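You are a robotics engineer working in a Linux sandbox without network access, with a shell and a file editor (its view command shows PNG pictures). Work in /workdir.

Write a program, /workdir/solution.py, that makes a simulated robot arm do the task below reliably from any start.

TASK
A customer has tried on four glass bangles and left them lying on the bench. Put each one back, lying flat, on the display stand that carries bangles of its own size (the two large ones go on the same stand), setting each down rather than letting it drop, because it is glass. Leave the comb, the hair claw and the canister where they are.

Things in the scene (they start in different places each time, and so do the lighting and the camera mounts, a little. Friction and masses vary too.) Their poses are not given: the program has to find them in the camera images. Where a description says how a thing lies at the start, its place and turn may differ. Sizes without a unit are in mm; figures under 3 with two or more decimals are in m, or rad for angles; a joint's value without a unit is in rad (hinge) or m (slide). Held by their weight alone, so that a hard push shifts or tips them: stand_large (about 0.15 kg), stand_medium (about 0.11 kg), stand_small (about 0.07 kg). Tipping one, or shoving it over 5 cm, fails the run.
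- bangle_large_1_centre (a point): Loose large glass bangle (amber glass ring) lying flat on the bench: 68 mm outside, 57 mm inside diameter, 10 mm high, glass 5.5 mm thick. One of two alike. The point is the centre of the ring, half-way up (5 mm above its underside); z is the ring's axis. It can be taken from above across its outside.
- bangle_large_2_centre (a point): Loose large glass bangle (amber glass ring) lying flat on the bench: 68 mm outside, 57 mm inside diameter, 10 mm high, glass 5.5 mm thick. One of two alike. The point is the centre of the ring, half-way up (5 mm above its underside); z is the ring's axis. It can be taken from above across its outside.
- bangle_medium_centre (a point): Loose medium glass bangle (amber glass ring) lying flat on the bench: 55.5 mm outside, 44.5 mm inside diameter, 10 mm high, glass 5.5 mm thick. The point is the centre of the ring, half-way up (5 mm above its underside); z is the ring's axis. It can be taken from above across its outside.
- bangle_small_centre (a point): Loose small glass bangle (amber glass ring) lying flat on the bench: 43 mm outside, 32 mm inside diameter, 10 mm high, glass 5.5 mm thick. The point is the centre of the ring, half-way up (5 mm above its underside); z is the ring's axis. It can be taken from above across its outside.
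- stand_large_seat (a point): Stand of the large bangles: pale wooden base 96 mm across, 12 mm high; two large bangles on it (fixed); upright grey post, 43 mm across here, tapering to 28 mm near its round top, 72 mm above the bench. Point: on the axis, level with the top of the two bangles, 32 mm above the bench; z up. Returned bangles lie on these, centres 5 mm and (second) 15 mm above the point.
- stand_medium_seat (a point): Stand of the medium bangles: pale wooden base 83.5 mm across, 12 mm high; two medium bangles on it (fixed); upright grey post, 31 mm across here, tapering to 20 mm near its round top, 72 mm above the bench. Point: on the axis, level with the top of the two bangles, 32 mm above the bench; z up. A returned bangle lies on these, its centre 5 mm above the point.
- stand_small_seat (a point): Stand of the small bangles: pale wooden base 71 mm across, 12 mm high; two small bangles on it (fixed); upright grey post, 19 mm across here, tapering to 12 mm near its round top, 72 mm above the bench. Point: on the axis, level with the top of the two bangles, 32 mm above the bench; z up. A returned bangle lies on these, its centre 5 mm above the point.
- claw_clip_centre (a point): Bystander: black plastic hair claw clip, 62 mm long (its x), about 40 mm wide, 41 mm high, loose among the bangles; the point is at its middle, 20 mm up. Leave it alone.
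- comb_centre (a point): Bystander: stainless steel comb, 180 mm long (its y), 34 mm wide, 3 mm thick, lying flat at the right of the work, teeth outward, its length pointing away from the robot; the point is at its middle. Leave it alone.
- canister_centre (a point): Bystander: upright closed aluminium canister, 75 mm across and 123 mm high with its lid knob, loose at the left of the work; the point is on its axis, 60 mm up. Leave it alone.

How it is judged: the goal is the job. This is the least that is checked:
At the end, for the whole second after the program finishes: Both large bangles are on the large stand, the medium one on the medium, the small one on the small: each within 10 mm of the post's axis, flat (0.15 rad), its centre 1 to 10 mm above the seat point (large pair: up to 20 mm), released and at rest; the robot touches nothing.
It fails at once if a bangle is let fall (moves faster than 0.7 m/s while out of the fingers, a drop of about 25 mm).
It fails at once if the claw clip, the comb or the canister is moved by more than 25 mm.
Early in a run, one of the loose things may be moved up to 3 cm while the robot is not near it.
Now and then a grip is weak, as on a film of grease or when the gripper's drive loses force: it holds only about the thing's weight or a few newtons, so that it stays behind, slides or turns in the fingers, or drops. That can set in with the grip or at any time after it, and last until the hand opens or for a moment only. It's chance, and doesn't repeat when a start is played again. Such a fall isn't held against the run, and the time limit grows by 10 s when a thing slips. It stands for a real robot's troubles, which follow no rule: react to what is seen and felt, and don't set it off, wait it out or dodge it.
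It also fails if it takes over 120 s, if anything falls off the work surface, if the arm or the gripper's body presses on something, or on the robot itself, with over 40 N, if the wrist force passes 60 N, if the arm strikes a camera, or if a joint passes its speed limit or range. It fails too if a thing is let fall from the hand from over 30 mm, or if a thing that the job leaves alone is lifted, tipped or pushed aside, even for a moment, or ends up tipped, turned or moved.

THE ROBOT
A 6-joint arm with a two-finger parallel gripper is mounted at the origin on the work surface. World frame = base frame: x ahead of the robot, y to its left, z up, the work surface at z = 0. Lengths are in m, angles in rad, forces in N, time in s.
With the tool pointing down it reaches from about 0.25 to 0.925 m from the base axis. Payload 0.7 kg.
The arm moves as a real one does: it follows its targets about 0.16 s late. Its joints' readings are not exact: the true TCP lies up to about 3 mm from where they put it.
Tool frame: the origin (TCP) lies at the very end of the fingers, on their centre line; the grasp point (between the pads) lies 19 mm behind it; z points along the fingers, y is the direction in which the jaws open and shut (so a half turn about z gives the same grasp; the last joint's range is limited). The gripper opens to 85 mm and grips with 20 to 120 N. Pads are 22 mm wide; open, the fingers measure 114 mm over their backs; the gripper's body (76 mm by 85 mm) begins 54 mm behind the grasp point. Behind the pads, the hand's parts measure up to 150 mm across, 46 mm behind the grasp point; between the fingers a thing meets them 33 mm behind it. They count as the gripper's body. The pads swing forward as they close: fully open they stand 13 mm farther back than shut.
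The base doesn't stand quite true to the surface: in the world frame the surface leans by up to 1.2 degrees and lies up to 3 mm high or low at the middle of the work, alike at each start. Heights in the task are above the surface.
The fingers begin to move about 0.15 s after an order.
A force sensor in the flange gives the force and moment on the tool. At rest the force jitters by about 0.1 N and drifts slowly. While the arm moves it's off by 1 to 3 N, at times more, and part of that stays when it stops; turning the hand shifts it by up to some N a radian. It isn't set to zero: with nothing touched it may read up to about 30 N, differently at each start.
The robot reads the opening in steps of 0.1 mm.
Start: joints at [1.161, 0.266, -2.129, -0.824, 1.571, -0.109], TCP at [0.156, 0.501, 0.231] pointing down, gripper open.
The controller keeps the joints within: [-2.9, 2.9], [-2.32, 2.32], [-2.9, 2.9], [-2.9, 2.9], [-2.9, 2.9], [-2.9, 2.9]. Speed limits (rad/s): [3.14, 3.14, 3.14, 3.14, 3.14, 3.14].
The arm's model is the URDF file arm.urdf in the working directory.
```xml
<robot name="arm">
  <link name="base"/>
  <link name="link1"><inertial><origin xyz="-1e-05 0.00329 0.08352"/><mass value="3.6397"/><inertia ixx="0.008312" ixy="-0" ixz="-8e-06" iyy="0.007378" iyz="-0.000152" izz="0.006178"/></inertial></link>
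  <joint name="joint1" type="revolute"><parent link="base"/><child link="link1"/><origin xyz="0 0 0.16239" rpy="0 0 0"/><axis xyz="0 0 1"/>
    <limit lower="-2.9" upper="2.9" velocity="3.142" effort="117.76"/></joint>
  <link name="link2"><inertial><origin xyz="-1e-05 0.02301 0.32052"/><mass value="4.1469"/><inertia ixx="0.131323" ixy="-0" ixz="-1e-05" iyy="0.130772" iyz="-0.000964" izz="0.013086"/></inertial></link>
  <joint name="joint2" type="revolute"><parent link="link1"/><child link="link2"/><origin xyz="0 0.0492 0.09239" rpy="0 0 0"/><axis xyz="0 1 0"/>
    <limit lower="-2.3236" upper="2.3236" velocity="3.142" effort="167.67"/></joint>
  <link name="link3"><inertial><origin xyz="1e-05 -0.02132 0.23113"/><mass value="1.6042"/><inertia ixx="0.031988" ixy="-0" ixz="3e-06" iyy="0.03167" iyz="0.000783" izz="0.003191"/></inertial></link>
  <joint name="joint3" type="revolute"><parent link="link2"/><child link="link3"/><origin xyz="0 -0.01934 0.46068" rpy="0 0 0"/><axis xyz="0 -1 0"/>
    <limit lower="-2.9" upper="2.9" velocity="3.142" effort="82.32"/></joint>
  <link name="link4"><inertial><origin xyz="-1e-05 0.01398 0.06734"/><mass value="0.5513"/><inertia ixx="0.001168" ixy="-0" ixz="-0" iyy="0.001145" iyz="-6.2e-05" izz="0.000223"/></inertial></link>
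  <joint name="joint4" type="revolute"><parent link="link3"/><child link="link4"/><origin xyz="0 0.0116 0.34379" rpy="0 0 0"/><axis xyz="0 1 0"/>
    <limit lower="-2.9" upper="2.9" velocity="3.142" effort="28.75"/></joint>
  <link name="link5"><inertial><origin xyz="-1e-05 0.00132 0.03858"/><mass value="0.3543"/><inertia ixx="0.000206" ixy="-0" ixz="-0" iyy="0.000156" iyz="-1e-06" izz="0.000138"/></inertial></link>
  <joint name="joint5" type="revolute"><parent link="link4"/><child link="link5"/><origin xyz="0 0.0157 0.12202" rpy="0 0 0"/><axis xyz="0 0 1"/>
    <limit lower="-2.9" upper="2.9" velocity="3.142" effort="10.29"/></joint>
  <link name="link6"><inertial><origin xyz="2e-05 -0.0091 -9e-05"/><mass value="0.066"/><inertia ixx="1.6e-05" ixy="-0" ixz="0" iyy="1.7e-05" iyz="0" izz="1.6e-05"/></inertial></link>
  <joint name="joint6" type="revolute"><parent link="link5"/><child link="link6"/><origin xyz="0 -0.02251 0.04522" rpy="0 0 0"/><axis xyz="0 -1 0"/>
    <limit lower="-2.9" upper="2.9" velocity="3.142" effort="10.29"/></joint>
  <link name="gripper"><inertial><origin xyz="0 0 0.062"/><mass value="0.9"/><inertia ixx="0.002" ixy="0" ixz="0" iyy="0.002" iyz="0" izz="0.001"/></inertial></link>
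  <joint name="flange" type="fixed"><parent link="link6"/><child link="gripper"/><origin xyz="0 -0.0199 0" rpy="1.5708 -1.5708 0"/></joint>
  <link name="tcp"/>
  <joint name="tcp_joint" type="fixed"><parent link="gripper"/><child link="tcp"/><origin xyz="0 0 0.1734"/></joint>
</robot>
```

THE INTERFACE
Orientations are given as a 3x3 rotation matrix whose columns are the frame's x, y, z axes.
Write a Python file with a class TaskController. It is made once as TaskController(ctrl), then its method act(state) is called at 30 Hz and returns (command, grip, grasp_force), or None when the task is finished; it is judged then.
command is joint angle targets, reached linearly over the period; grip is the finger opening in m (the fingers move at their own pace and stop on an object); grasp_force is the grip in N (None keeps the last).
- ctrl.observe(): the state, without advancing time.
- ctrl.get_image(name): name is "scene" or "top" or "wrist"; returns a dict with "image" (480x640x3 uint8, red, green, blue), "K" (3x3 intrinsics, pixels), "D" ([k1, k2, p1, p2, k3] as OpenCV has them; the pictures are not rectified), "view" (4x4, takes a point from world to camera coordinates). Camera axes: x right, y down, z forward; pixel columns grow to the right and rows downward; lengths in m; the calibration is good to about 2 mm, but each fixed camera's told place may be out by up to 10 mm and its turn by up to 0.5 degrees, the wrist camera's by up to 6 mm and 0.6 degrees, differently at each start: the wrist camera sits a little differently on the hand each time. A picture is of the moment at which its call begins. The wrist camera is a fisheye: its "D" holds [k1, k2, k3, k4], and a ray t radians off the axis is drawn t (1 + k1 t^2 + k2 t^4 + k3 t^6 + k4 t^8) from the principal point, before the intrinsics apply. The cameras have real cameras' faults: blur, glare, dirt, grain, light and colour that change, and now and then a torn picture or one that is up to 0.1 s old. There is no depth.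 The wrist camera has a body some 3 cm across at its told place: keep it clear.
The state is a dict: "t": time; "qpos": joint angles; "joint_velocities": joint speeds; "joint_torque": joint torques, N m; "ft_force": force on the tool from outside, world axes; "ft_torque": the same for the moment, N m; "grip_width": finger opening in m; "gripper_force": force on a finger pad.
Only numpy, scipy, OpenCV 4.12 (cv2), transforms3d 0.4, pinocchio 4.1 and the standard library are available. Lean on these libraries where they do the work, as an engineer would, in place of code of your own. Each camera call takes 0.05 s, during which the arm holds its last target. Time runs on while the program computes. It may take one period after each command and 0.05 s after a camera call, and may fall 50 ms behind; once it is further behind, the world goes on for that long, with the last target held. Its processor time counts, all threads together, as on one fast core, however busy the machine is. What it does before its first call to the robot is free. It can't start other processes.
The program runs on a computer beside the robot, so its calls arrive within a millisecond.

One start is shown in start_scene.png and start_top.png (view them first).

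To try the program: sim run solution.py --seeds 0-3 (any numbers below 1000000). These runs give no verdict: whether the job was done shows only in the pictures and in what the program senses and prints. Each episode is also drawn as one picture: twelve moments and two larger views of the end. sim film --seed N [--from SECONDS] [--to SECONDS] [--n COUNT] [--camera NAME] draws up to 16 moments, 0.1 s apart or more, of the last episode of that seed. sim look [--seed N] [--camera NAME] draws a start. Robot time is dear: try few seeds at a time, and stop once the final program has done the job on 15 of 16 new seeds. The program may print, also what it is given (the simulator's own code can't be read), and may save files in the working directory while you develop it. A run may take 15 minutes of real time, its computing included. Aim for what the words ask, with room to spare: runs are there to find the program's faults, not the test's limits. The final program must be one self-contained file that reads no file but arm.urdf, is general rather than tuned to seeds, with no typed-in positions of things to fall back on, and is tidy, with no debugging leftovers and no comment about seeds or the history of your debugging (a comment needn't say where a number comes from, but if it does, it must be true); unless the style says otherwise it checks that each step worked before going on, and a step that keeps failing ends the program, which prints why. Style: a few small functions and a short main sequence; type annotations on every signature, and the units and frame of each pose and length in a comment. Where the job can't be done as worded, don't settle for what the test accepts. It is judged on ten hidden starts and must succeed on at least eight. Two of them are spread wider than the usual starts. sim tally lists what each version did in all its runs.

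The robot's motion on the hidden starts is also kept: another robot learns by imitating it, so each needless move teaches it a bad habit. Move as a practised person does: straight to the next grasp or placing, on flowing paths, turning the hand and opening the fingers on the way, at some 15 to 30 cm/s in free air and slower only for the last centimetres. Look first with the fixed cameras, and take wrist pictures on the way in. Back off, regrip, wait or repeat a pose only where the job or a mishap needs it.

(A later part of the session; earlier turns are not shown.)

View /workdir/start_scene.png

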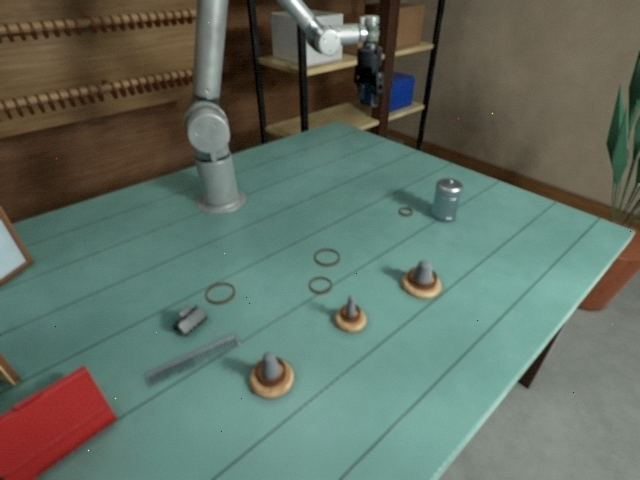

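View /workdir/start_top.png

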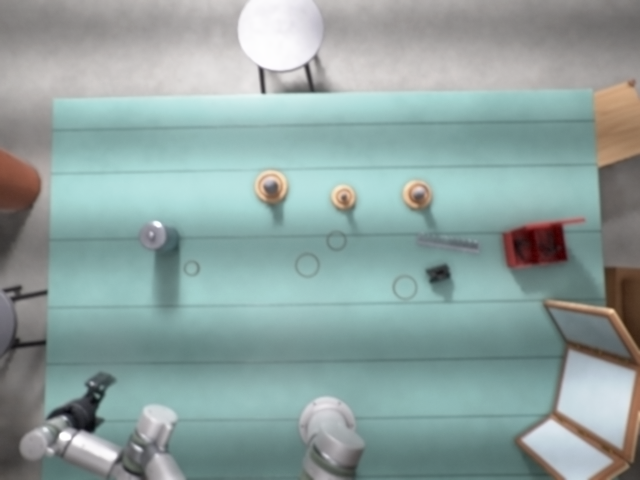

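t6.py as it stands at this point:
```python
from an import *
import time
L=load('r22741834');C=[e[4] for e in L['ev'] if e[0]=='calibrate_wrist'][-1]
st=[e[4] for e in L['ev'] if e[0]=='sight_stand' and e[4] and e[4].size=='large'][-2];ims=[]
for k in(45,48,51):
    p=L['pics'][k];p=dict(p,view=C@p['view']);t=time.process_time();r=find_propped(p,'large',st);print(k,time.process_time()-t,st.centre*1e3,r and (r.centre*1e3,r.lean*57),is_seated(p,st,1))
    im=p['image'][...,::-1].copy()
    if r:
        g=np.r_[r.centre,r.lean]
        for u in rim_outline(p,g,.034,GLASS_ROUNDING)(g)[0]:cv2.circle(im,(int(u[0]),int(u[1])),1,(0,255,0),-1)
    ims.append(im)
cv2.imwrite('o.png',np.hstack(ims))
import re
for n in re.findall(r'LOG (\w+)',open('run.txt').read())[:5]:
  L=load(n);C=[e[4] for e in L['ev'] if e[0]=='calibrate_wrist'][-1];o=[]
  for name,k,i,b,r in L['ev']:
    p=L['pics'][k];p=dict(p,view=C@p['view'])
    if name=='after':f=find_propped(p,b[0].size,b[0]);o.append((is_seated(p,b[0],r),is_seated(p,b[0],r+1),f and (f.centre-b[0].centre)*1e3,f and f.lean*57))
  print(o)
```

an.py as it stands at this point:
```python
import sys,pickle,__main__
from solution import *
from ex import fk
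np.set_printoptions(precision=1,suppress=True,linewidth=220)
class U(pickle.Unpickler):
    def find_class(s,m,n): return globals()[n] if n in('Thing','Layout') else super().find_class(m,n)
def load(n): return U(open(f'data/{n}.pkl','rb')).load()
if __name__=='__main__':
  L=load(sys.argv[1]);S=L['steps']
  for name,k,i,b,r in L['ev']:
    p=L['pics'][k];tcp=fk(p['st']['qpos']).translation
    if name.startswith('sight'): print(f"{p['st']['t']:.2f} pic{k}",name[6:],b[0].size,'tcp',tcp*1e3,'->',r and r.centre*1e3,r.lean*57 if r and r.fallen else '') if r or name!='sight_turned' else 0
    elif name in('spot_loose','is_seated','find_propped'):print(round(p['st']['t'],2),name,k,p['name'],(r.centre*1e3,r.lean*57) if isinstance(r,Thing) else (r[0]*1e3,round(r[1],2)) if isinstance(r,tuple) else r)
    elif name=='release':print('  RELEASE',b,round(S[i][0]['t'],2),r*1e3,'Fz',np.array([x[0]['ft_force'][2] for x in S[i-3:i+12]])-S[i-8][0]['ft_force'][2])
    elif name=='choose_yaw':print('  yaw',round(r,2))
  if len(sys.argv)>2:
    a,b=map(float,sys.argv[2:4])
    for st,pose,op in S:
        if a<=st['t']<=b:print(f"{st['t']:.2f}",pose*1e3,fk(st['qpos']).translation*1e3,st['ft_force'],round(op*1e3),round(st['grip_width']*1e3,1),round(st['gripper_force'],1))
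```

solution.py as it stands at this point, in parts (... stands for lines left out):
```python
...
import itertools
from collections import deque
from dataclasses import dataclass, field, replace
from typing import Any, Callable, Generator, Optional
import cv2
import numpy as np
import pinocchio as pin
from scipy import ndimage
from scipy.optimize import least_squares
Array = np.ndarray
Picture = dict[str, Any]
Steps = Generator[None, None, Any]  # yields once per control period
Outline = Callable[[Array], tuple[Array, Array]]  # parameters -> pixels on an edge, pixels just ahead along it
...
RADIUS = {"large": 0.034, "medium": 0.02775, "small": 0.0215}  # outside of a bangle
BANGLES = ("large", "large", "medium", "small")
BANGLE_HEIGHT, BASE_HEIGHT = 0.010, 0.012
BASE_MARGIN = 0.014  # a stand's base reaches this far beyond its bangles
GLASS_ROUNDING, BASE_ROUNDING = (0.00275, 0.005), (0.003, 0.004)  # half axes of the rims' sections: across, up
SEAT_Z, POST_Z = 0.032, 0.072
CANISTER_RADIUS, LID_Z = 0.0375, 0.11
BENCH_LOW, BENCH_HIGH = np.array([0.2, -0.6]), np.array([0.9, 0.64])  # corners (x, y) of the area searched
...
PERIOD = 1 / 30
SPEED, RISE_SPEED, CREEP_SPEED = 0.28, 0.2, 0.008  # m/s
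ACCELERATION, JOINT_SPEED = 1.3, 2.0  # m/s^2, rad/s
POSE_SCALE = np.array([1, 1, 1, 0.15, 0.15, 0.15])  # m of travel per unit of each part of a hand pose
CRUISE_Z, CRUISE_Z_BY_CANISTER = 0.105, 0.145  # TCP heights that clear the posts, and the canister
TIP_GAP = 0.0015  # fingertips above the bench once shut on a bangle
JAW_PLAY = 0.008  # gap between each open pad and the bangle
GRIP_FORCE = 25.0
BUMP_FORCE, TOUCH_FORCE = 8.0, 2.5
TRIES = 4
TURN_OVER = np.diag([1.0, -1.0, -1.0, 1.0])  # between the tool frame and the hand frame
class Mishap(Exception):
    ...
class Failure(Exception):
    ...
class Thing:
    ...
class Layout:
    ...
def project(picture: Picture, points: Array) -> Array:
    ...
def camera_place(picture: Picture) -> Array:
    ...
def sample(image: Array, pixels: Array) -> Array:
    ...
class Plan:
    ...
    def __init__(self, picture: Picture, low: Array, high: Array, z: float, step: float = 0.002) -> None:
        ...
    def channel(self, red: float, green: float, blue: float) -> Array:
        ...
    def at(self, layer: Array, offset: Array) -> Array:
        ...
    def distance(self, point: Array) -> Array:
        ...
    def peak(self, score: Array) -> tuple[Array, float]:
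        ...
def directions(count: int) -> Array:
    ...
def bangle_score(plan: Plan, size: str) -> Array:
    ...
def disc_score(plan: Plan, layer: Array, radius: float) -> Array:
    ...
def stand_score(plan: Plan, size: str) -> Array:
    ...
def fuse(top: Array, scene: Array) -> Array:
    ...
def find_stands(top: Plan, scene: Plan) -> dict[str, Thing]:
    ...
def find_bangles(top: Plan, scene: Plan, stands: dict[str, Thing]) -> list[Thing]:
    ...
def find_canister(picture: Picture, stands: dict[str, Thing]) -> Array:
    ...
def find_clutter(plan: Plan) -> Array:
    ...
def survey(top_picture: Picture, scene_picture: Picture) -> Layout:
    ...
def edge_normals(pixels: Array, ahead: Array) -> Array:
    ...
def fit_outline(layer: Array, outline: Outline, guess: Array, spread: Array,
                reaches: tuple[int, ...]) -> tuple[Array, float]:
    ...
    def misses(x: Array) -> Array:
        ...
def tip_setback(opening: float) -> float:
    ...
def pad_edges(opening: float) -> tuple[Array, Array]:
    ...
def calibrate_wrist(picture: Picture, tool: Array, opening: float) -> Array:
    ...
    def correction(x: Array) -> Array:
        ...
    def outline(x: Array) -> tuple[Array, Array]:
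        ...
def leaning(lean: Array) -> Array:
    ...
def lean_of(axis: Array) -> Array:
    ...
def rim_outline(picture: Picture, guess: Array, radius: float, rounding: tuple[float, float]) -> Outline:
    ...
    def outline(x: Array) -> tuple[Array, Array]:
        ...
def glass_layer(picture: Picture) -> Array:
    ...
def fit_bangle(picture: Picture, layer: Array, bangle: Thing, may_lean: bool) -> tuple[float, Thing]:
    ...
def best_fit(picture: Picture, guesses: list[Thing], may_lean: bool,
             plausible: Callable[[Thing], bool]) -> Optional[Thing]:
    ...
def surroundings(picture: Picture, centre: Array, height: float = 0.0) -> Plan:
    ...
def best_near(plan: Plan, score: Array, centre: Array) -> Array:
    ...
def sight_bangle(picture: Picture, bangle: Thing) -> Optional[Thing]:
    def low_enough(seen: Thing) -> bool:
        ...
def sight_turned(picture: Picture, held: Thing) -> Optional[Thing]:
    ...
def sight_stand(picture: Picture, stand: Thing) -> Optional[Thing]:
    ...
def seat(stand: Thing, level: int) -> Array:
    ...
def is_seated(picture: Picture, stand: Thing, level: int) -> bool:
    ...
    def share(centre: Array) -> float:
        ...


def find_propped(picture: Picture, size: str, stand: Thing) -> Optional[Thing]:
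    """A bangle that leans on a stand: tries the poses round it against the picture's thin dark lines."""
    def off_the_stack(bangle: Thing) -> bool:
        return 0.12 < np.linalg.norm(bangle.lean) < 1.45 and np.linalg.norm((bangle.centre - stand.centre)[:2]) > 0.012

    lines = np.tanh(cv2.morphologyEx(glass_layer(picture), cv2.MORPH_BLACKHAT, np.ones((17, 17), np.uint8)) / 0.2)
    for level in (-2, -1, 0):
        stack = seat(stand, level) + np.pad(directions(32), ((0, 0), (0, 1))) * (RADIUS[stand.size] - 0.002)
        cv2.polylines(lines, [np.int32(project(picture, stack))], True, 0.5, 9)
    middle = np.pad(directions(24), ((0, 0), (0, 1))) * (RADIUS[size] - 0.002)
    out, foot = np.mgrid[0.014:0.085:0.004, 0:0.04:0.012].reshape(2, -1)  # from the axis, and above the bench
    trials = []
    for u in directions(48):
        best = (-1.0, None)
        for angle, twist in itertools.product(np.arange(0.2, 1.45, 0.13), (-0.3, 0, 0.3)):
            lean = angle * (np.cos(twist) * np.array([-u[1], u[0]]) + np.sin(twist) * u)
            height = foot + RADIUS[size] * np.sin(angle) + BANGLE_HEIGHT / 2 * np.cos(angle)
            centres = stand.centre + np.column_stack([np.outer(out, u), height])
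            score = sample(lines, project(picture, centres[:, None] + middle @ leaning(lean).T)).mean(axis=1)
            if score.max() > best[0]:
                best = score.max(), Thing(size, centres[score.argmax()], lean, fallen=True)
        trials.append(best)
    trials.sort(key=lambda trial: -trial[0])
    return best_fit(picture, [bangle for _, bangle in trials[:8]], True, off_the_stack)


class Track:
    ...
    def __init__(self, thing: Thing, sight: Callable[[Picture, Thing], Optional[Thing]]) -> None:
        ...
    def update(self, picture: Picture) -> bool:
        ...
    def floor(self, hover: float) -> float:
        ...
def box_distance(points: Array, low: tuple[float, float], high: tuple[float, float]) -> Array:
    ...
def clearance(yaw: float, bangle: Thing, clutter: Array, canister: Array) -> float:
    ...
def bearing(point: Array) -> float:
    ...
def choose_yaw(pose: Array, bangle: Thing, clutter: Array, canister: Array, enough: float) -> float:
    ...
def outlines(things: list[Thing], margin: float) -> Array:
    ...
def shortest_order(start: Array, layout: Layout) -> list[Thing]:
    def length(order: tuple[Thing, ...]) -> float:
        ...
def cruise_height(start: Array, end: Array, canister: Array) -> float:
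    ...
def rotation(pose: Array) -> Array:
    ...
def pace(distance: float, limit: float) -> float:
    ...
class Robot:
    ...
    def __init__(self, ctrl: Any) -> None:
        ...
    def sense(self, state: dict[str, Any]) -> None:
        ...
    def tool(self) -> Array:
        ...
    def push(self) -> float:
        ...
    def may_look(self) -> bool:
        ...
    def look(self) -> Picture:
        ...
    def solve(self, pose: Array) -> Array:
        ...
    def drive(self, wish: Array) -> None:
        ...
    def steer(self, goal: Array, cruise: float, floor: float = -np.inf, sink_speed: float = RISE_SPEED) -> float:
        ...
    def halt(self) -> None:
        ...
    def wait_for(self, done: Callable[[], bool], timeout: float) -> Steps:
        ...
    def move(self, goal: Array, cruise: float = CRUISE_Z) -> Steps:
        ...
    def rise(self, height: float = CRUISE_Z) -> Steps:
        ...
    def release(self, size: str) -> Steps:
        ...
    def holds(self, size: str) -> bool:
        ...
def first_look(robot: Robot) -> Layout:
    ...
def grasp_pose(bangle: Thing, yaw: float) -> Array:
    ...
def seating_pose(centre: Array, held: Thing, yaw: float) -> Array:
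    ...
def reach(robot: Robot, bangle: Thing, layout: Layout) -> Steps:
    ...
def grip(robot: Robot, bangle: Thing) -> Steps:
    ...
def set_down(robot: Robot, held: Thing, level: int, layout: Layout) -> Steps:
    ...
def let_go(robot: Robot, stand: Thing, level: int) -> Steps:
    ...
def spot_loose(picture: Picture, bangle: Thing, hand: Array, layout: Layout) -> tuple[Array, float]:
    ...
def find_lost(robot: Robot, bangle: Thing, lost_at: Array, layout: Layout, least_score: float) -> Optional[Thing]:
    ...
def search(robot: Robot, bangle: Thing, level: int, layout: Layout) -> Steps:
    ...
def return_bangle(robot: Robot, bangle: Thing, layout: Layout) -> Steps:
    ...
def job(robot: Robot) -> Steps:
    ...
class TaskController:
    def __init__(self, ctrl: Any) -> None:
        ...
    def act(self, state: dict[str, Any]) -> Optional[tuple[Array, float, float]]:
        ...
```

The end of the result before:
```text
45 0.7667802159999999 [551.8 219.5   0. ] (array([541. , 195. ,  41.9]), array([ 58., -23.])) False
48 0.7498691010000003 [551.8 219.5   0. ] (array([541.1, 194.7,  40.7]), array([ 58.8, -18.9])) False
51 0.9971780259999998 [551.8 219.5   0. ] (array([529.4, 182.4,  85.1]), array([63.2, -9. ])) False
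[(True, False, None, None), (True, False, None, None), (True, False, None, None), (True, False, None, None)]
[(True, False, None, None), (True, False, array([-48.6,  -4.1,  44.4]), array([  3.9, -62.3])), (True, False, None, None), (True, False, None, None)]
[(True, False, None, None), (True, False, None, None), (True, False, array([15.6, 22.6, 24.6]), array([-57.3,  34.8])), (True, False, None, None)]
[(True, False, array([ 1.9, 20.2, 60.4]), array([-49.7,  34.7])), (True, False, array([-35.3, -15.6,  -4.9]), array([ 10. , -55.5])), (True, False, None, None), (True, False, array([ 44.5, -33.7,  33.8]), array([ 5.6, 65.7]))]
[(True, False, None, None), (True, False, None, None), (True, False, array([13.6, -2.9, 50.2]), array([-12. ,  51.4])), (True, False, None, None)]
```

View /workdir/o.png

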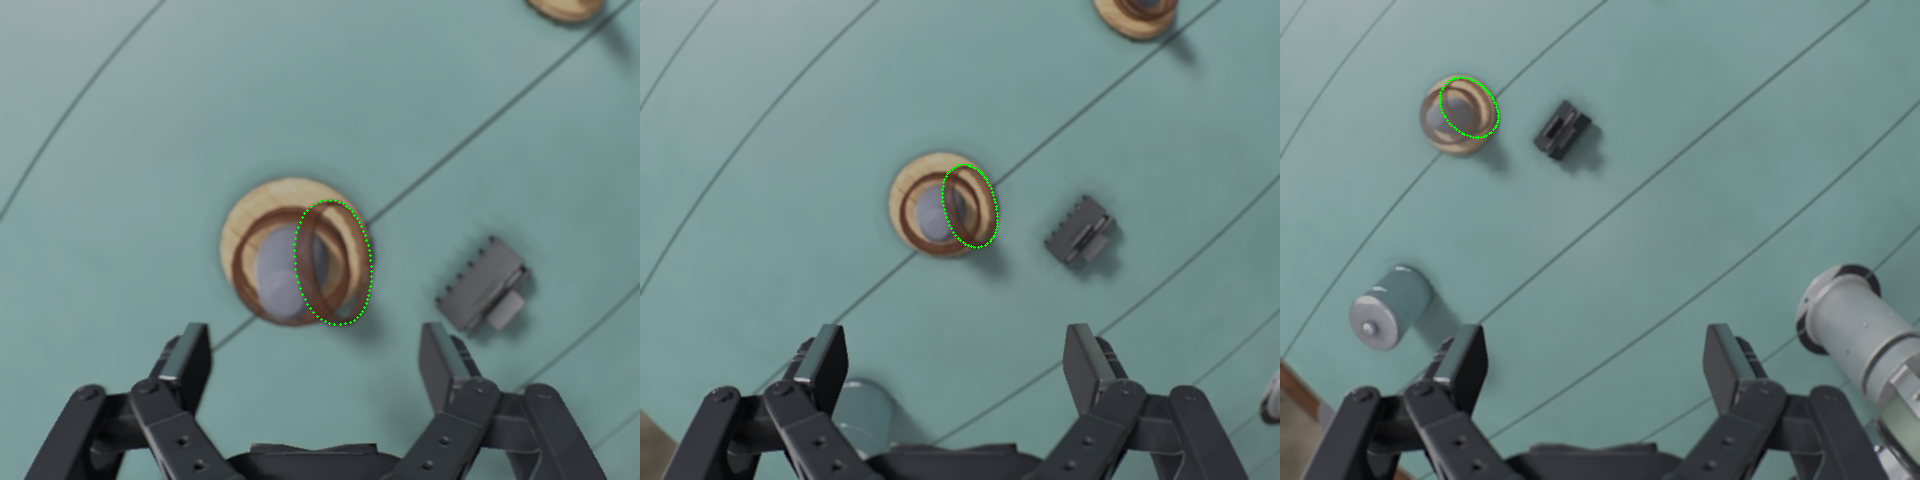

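```bash
cd /workdir; python3 - <<'E'
s=open('solution.py').read()
a=s.index("    def off_the_stack");b=s.index("    lines = np.tanh(cv2.morph")
s=s[:a]+'''    def rise(angle: float) -> float:
        """Height (m) of the centre above the lowest point."""
        return RADIUS[size] * np.sin(angle) + BANGLE_HEIGHT / 2 * np.cos(angle)

    def plausible(bangle: Thing) -> bool:
        offset, angle = bangle.centre - stand.centre, np.linalg.norm(bangle.lean)
        glass = sample(lines, project(picture, bangle.centre + middle[None] @ leaning(bangle.lean).T))
        DBG.append((np.mean(glass > 0.55).round(2),np.mean(glass < 0.45).round(2),glass.mean().round(2),round((offset[2] - rise(angle))*1e3)))
        return (0.12 < angle < 1.45 and np.hypot(*offset[:2]) > 0.012 and -0.006 < offset[2] - rise(angle) < 0.045)

'''+s[b:]
s=s.replace("height = foot + RADIUS[size] * np.sin(angle) + BANGLE_HEIGHT / 2 * np.cos(angle)\n            centres = stand.centre + np.column_stack([np.outer(out, u), height])","centres = stand.centre + np.column_stack([np.outer(out, u), foot + rise(angle)])").replace("True, off_the_stack)","True, plausible)")
s=s.replace("    return best_fit(picture, [bangle for _","    DBG.append(('top',round(float(trials[0][0]),2)))\n    return best_fit(picture, [bangle for _")
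open('sdbg.py','w').write(s+"\nDBG=[]\n")
t=open('t6.py').read().replace("import time","import time\nfrom sdbg import find_propped,DBG").replace("is_seated(p,st,1))","[tuple(map(str,d)) for d in DBG]);DBG.clear()").replace("o.append((is_seated(p,b[0],r),is_seated(p,b[0],r+1),f and (f.centre-b[0].centre)*1e3,f and f.lean*57))","print([tuple(map(str,d)) for d in DBG]);DBG.clear()")
open('t7.py','w').write(t)
E
OMP_NUM_THREADS=1 python3 t7.py | tr -d "'"
```

```text
45 0.749656098 [551.8 219.5   0. ] (array([541. , 195. ,  41.9]), array([ 58., -23.])) [(top, 0.89), (0.71, 0.12, 0.8, 9)]
48 0.751527072 [551.8 219.5   0. ] (array([541.1, 194.7,  40.7]), array([ 58.8, -18.9])) [(top, 0.9), (0.83, 0.0, 0.89, 8)]
51 1.2766840969999995 [551.8 219.5   0. ] (array([539.3, 189.7,  50.8]), array([56.6, -3.4])) [(top, 0.76), (0.58, 0.08, 0.72, 32), (0.58, 0.08, 0.72, 28), (0.62, 0.08, 0.73, 52), (0.67, 0.08, 0.74, 20)]
[(top, 0.74)]
[(top, 0.77)]
[(top, 0.55)]
[(top, 0.62)]
[]
[(top, 0.64)]
[(top, 0.65), (0.67, 0.29, 0.58, 17)]
[(top, 0.93)]
[(top, 0.6)]
[]
[(top, 0.62)]
[(top, 0.81)]
[(top, 0.75), (0.62, 0.17, 0.64, -3)]
[(top, 0.61)]
[]
[(top, 0.65), (0.33, 0.62, 0.4, -13), (0.17, 0.08, 0.55, 28)]
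[(top, 0.84), (0.21, 0.08, 0.52, -31)]
[(top, 0.66)]
[(top, 0.87), (0.46, 0.54, 0.45, 12)]
[]
[(top, 0.51), (0.0, 0.0, 0.5, 18)]
[(top, 0.76)]
[(top, 0.46), (0.0, 0.0, 0.5, 9), (0.0, 0.0, 0.5, 9), (0.0, 0.25, 0.44, 22), (0.0, 0.21, 0.44, 20), (0.0, 0.0, 0.5, 9)]
[(top, 0.58), (0.12, 0.12, 0.52, 19), (0.29, 0.12, 0.55, 25)]
[]
```

```bash
cd /workdir; python3 - <<'E'
s=open('sdbg.py').read().replace("\nDBG=[]\n","")
s='\n'.join(l for l in s.split('\n') if 'DBG' not in l)
s=s.replace("""        return (0.12 < angle < 1.45 and np.hypot(*offset[:2]) > 0.012 and -0.006 < offset[2] - rise(angle) < 0.045)
""","""        rests = 0.12 < angle < 1.45 and -0.006 < offset[2] - rise(angle) < 0.045
        return rests and np.hypot(*offset[:2]) > 0.012 and glass.mean() > 0.68
""")
s=s.replace("def rise(angle","def stature(angle").replace("rise(angle)","stature(angle)")
open('solution.py','w').write(s)
E
cat > droptail.py <<'E'

_sd2=set_down;_DROP=dict(stand=None,done=set(),n=0,rng=np.random.default_rng())
def set_down(robot,held,level,layout):
    key=(held.size,level)
    if key not in _DROP['done']:
        _DROP['done'].add(key);_DROP['stand']=layout.stands[held.size];_DROP['d']=_DROP['rng'].uniform(.02,.12)
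    try: yield from _sd2(robot,held,level,layout)
    finally: _DROP['stand']=None
_TC2=TaskController
class TaskController(_TC2):
    def act(s,st):
        r=super().act(st);D=_DROP
        if r and D['stand'] is not None and np.linalg.norm((s.robot.tool()[:3,3]-D['stand'].centre)[:2])<D['d']:
            print(f"{st['t']:.1f} DROP {D['stand'].size} {D['d']:.3f}");D['stand']=None;D['n']=4
        if r and D['n']: D['n']-=1;return r[0],.085,r[2]
        return r
E
cat solution.py devtail.py droptail.py > drop.py; sim run drop.py --seeds 11-12 | tee run2.txt
```

```text
seed 11: stopped at 43.63 s: the program stopped with an error, or used up its computing time (43.63 s, 1.41 s of it while the program computed)
  peaks (forces smoothed over 0.04 s; joint_speed as a share of its limit): {'wrist_N': 6.83, 'joint_speed': 0.39}
  printed:
    Traceback (most recent call last):
      File "/workdir/drop.py", line 866, in act
        r=super().act(st);D=_DROP
      File "/workdir/drop.py", line 848, in act
        n=f'r{int(time.time()*100)%10**8}';pickle.dump(_LOG,open(f'data/{n}.pkl','wb'));print('LOG',n)
                                           ~~~~~~~~~~~^^^^^^^^^^^^^^^^^^^^^^^^^^^^^^^^^
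    OSError: [Errno 27] File too large
    5.2 DROP medium 0.049
    5.4 s, medium bangle: the bangle slipped out of the fingers
    8.1 s, medium bangle: the wrist camera cannot make out the target
    17.5 DROP small 0.043
    17.7 s, small bangle: the bangle slipped out of the fingers
    23.8 DROP large 0.094
    24.1 s, large bangle: the bangle slipped out of the fingers
    26.7 s, large bangle: the wrist camera cannot make out the target
    36.4 DROP large 0.112
    36.6 s, large bangle: the bangle slipped out of the fingers
    43.6 s: all bangles are back
seed 12: stopped at 32.42 s: the program stopped with an error, or used up its computing time (32.42 s, 2.42 s of it while the program computed)
  peaks (forces smoothed over 0.04 s; joint_speed as a share of its limit): {'wrist_N': 7.36, 'joint_speed': 0.51}
  printed:
    Traceback (most recent call last):
      File "/workdir/drop.py", line 866, in act
        r=super().act(st);D=_DROP
      File "/workdir/drop.py", line 848, in act
        n=f'r{int(time.time()*100)%10**8}';pickle.dump(_LOG,open(f'data/{n}.pkl','wb'));print('LOG',n)
                                           ~~~~~~~~~~~^^^^^^^^^^^^^^^^^^^^^^^^^^^^^^^^^
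    OSError: [Errno 27] File too large
    4.7 DROP large 0.038
    4.9 s, large bangle: the bangle slipped out of the fingers
    9.6 DROP medium 0.041
    9.8 s, medium bangle: the bangle slipped out of the fingers
    15.7 DROP small 0.041
    15.9 s, small bangle: the bangle slipped out of the fingers
    21.7 DROP large 0.078
    21.9 s, large bangle: the bangle slipped out of the fingers
    24.8 s, large bangle: the wrist camera cannot make out the target
    32.4 s: all bangles are back
seed 11 drawn, picture: /workdir/pics/film_33_11.png
seed 12 drawn, picture: /workdir/pics/film_33_12.png
2 run
```

```bash
cd /workdir; python3 - <<'E'
d=open('devtail.py').read()
d=d.replace("            n=f'r{","            for p in _LOG['pics']:p['image']=cv2.imencode('.jpg',p['image'],[cv2.IMWRITE_JPEG_QUALITY,98,cv2.IMWRITE_JPEG_SAMPLING_FACTOR,cv2.IMWRITE_JPEG_SAMPLING_FACTOR_444])[1]\n            n=f'r{")
open('devtail.py','w').write(d)
s=open('an.py').read().replace("def load(n): return U(open(f'data/{n}.pkl','rb')).load()","def load(n):\n    L=U(open(f'data/{n}.pkl','rb')).load()\n    for p in L['pics']:\n        if p['image'].ndim<3:p['image']=cv2.imdecode(p['image'],1)\n    return L")
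open('an.py','w').write(s)
E
cat solution.py devtail.py droptail.py > drop.py; sim run drop.py --seeds 11-14 | tee run2.txt | grep -v 'drawn\|slipped'
```

View /workdir/pics/film_33_12.png

```text
seed 11: ran (46.52 s, 1.58 s of it while the program computed)
  peaks (forces smoothed over 0.04 s; joint_speed as a share of its limit): {'wrist_N': 7.34, 'joint_speed': 0.48}
  printed:
    4.9 DROP medium 0.101
    7.8 s, medium bangle: the wrist camera cannot make out the target
    16.7 DROP small 0.026
    21.9 DROP large 0.065
    24.7 s, large bangle: the wrist camera cannot make out the target
    35.6 DROP large 0.032
    43.2 s, large bangle: the bangle is not seen on its seat
    44.7 s: all bangles are back
    LOG r22836892
seed 12: ran (55.75 s, 2.17 s of it while the program computed)
  peaks (forces smoothed over 0.04 s; joint_speed as a share of its limit): {'wrist_N': 8.08, 'joint_speed': 0.5}
  printed:
    4.6 DROP large 0.064
    7.6 s, large bangle: the wrist camera cannot make out the target
    17.4 DROP medium 0.118
    20.4 s, medium bangle: the wrist camera cannot make out the target
    29.4 DROP small 0.097
    40.6 DROP large 0.087
    54.3 s: all bangles are back
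    LOG r22849286
seed 13: ran (44.54 s, 1.91 s of it while the program computed)
  peaks (forces smoothed over 0.04 s; joint_speed as a share of its limit): {'wrist_N': 7.09, 'joint_speed': 0.49}
  printed:
    5.3 DROP medium 0.071
    8.5 s, medium bangle: the wrist camera cannot make out the target
    18.2 DROP large 0.027
    23.2 DROP small 0.119
    33.9 DROP large 0.077
    37.1 s, large bangle: the wrist camera cannot make out the target
    43.1 s: all bangles are back
    LOG r22836860
seed 14: ran (17.96 s, 2.08 s of it while the program computed)
  peaks (forces smoothed over 0.04 s; joint_speed as a share of its limit): {'wrist_N': 5.75, 'joint_speed': 0.63}
  printed:
    5.8 DROP medium 0.075
    8.7 s, medium bangle: the wrist camera cannot make out the target
    12.3 s, medium bangle: the wrist camera cannot make out the target
    15.7 s, medium bangle: the wrist camera cannot make out the target
    Stopped: the medium bangle is not back after 4 tries
    LOG r22818475
4 run
```

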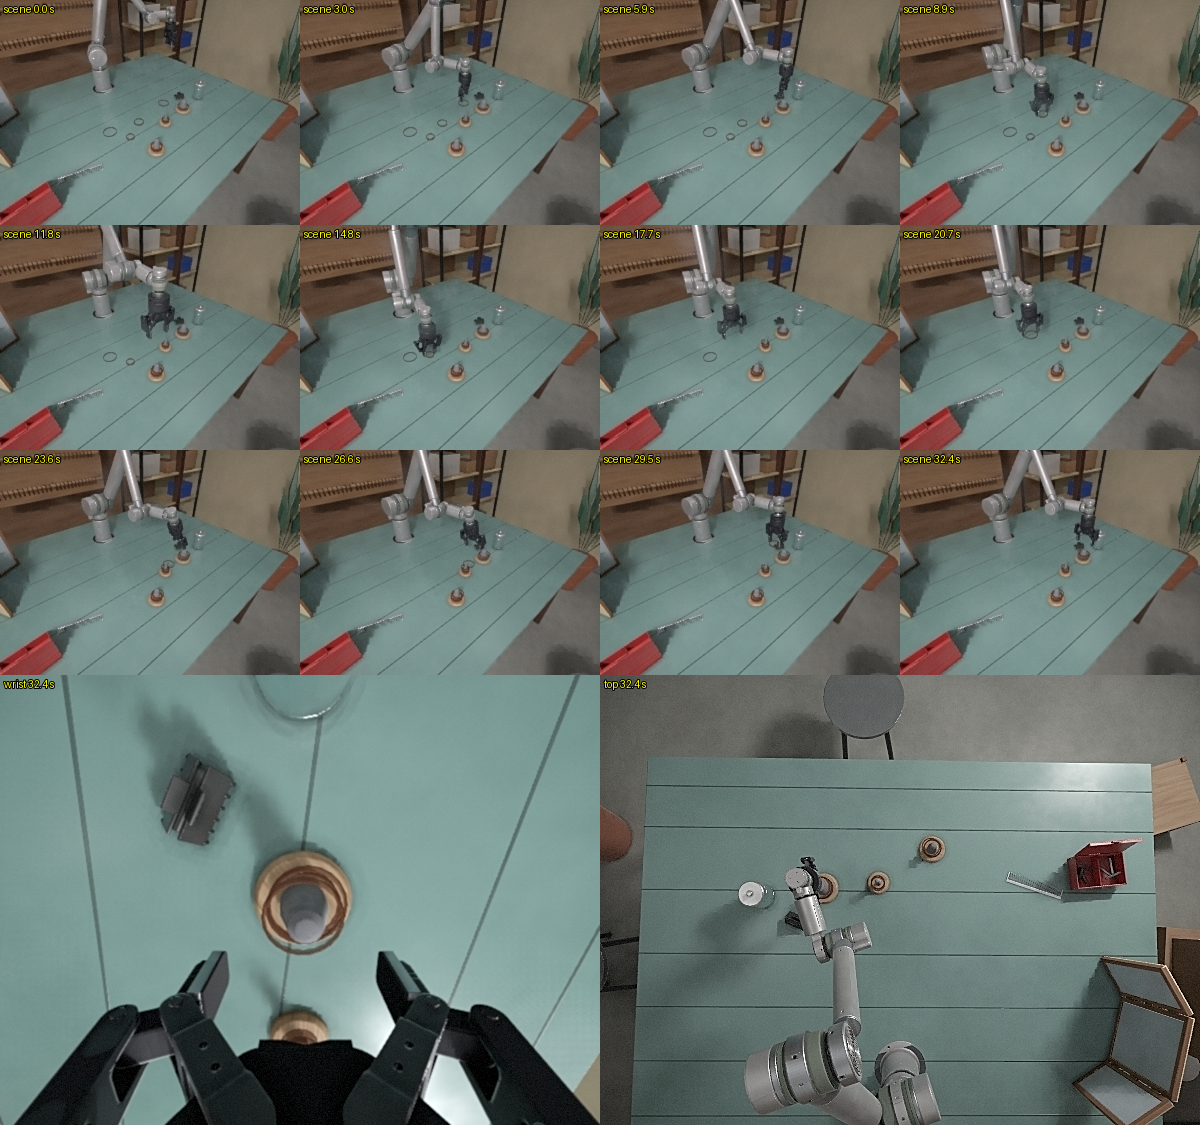

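```bash
cd /workdir; python3 an.py r22818475 | tail -n +10 | cut -c1-150; python3 an.py r22836860 | sed -n 10,36p| cut -c1-150; python3 - <<'E'
from an import *
ims=[]
for n in('r22818475','r22836860','r22836892'):
    L=load(n);ks=[e[1] for e in L['ev'] if e[0]=='spot_loose' and L['pics'][e[1]]['name']=='wrist']
    ims+=[L['pics'][k]['image'] for k in(ks[0],ks[0]+9,ks[1])]
cv2.imwrite('o.png',np.vstack([np.hstack(ims[i:i+3]) for i in(0,3,6)])[...,::-1])
E
```

View /workdir/o.png

```text
5.84 pic9 stand medium tcp [ 490.6 -198.3  106. ] -> [ 514.8 -259.8    2. ] 
6.19 spot_loose 10 wrist (array([ 470., -366.,    5.]), 0.24)
6.19 pic10 stand medium tcp [ 507.6 -239.7  105.4] -> [ 514.6 -259.5    0.5] 
6.19 find_propped 10 wrist (array([ 490.4, -205.1,   31. ]), array([-44.3,  -4.5]))
  yaw -1.36
6.47 pic11 bangle medium tcp [ 508.8 -242.8  105.1] -> None 
6.65 pic12 bangle medium tcp [ 509.2 -244.7  105.8] -> None 
6.83 pic13 bangle medium tcp [ 506.9 -243.3  106.7] -> None 
7.02 pic14 bangle medium tcp [ 503.  -235.1  106.4] -> None 
7.20 pic15 bangle medium tcp [ 499.1 -226.9  106. ] -> None 
7.38 pic16 bangle medium tcp [ 496.1 -220.5  105.9] -> None 
7.57 pic17 bangle medium tcp [ 494.  -216.3  105.8] -> None 
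7.75 pic18 bangle medium tcp [ 493.1 -213.8  100.7] -> None 
7.93 pic19 bangle medium tcp [ 491.4 -211.1   89.4] -> None 
8.12 pic20 bangle medium tcp [ 490.9 -209.    83.9] -> None 
8.30 pic21 bangle medium tcp [ 490.9 -208.2   82.5] -> None 
8.48 pic22 bangle medium tcp [ 490.9 -208.    82.2] -> None 
8.67 pic23 bangle medium tcp [ 490.8 -208.    82.1] -> None 
8.75 spot_loose 24 wrist (array([ 474., -174.,    5.]), 0.75)
8.75 pic24 stand medium tcp [ 490.8 -207.9   82.1] -> [ 514.1 -259.9   -0.2] 
8.75 find_propped 24 wrist None
8.75 pic24 stand small tcp [ 490.8 -207.9   82.1] -> None 
8.75 find_propped 24 wrist (array([567.2, -98.9,  61.5]), array([ 0.8, 77.4]))
  yaw 0.04
10.12 pic25 bangle medium tcp [ 533.3 -140.1  102.7] -> None 
10.30 pic26 bangle medium tcp [ 543.4 -124.2  103. ] -> None 
10.48 pic27 bangle medium tcp [ 550.4 -113.3  103.1] -> None 
10.67 pic28 bangle medium tcp [ 555.2 -105.9  103.1] -> None 
10.85 pic29 bangle medium tcp [ 558.9 -101.5  102.5] -> None 
11.03 pic30 bangle medium tcp [560.8 -99.5  93. ] -> None 
11.22 pic31 bangle medium tcp [561.  -98.8  85.5] -> None 
11.40 pic32 bangle medium tcp [562.  -98.9  82.9] -> None 
11.58 pic33 bangle medium tcp [562.4 -98.9  82.3] -> None 
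11.77 pic34 bangle medium tcp [562.5 -98.9  82.2] -> None 
11.95 pic35 bangle medium tcp [562.5 -98.9  82.1] -> None 
12.13 pic36 bangle medium tcp [562.5 -98.9  82.1] -> None 
12.32 pic37 bangle medium tcp [562.5 -98.9  82. ] -> None 
12.4 spot_loose 38 wrist (array([ 470., -174.,    5.]), 0.6)
12.40 pic38 stand small tcp [562.5 -98.9  82.1] -> [ 524.1 -123.     0.2] 
12.4 find_propped 38 wrist (array([ 462.5, -171.4,   15.5]), array([ 14.8, -25.7]))
  yaw 0.4
13.47 pic39 bangle medium tcp [ 504.1 -142.4  101.5] -> None 
13.66 pic40 bangle medium tcp [ 487.8 -154.7  105.8] -> None 
13.84 pic41 bangle medium tcp [ 477.8 -161.7  106.2] -> None 
14.03 pic42 bangle medium tcp [ 472.1 -166.1   99.5] -> None 
14.21 pic43 bangle medium tcp [ 469.1 -167.7   89.4] -> None 
14.39 pic44 bangle medium tcp [ 466.6 -168.8   84.3] -> None 
14.57 pic45 bangle medium tcp [ 465.3 -169.9   82.7] -> None 
14.76 pic46 bangle medium tcp [ 464.8 -170.3   82.3] -> None 
14.94 pic47 bangle medium tcp [ 464.6 -170.3   82.1] -> None 
15.12 pic48 bangle medium tcp [ 464.5 -170.3   82. ] -> None 
15.31 pic49 bangle medium tcp [ 464.5 -170.3   82. ] -> None 
15.49 pic50 bangle medium tcp [ 464.5 -170.3   82. ] -> None 
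15.68 pic51 bangle medium tcp [ 464.5 -170.3   82. ] -> None 
15.76 spot_loose 52 wrist (array([ 474., -174.,    5.]), 0.75)
15.76 pic52 stand medium tcp [ 464.5 -170.3   82. ] -> [ 513.8 -259.7   -1. ] 
15.76 find_propped 52 wrist None
15.76 pic52 stand small tcp [ 464.5 -170.3   82. ] -> [ 521.5 -122.6   -0. ] 
15.76 find_propped 52 wrist None
16.45 spot_loose 53 scene (array([ 468., -168.,    5.]), 0.55)
16.5 spot_loose 54 top (array([ 408., -172.,    5.]), 0.11)
5.33 pic9 stand medium tcp [641.5 130.  105.3] -> [683.2 142.7  -2.2] 
5.71 spot_loose 10 wrist (array([878., 342.,   5.]), 0.27)
5.71 pic10 stand medium tcp [676.9 138.8 105.1] -> [682.3 142.8  -3.1] 
5.71 find_propped 10 wrist (array([699.2, 150.1,  53.9]), array([-27.5,  51.9]))
  yaw 0.4
6.26 pic11 bangle medium tcp [678.  142.4 105. ] -> None 
6.44 pic12 bangle medium tcp [678.  142.1 104.5] -> None 
6.62 pic13 bangle medium tcp [681.8 143.3 104.4] -> None 
6.81 pic14 bangle medium tcp [687.3 145.4 104.7] -> [698.1 149.8  51.7] [-45.7  25.1]
6.99 pic15 bangle medium tcp [691.7 146.4 104.7] -> None 
7.17 pic16 bangle medium tcp [694.4 146.7 104.8] -> None 
7.36 pic17 bangle medium tcp [696.5 147.5 102.7] -> None 
7.54 pic18 bangle medium tcp [697.4 147.6  99.5] -> None 
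7.72 pic19 bangle medium tcp [697.1 147.1  91.1] -> None 
7.91 pic20 bangle medium tcp [696.7 146.7  84.6] -> None 
8.09 pic21 bangle medium tcp [696.6 146.8  82.7] -> None 
8.28 pic22 bangle medium tcp [696.6 146.8  82.3] -> None 
8.46 pic23 bangle medium tcp [696.5 146.9  82.1] -> None 
9.01 spot_loose 24 wrist (array([790., 178.,   5.]), 0.54)
9.01 pic24 stand medium tcp [695.5 146.7 100. ] -> [683.1 144.2  -3.4] 
9.01 find_propped 24 wrist None
9.45 spot_loose 25 scene (array([788., 172.,   5.]), 0.97)
9.5 spot_loose 26 top (array([788., 226.,   5.]), 0.23)
  yaw 0.41
9.98 pic27 bangle medium tcp [736.8 164.  110.7] -> [789.7 179.    4.6] [0. 0.]
10.17 pic28 bangle medium tcp [760.1 170.  110.3] -> [789.2 178.3   4.4] [-0.  0.]
  yaw 0.41
```

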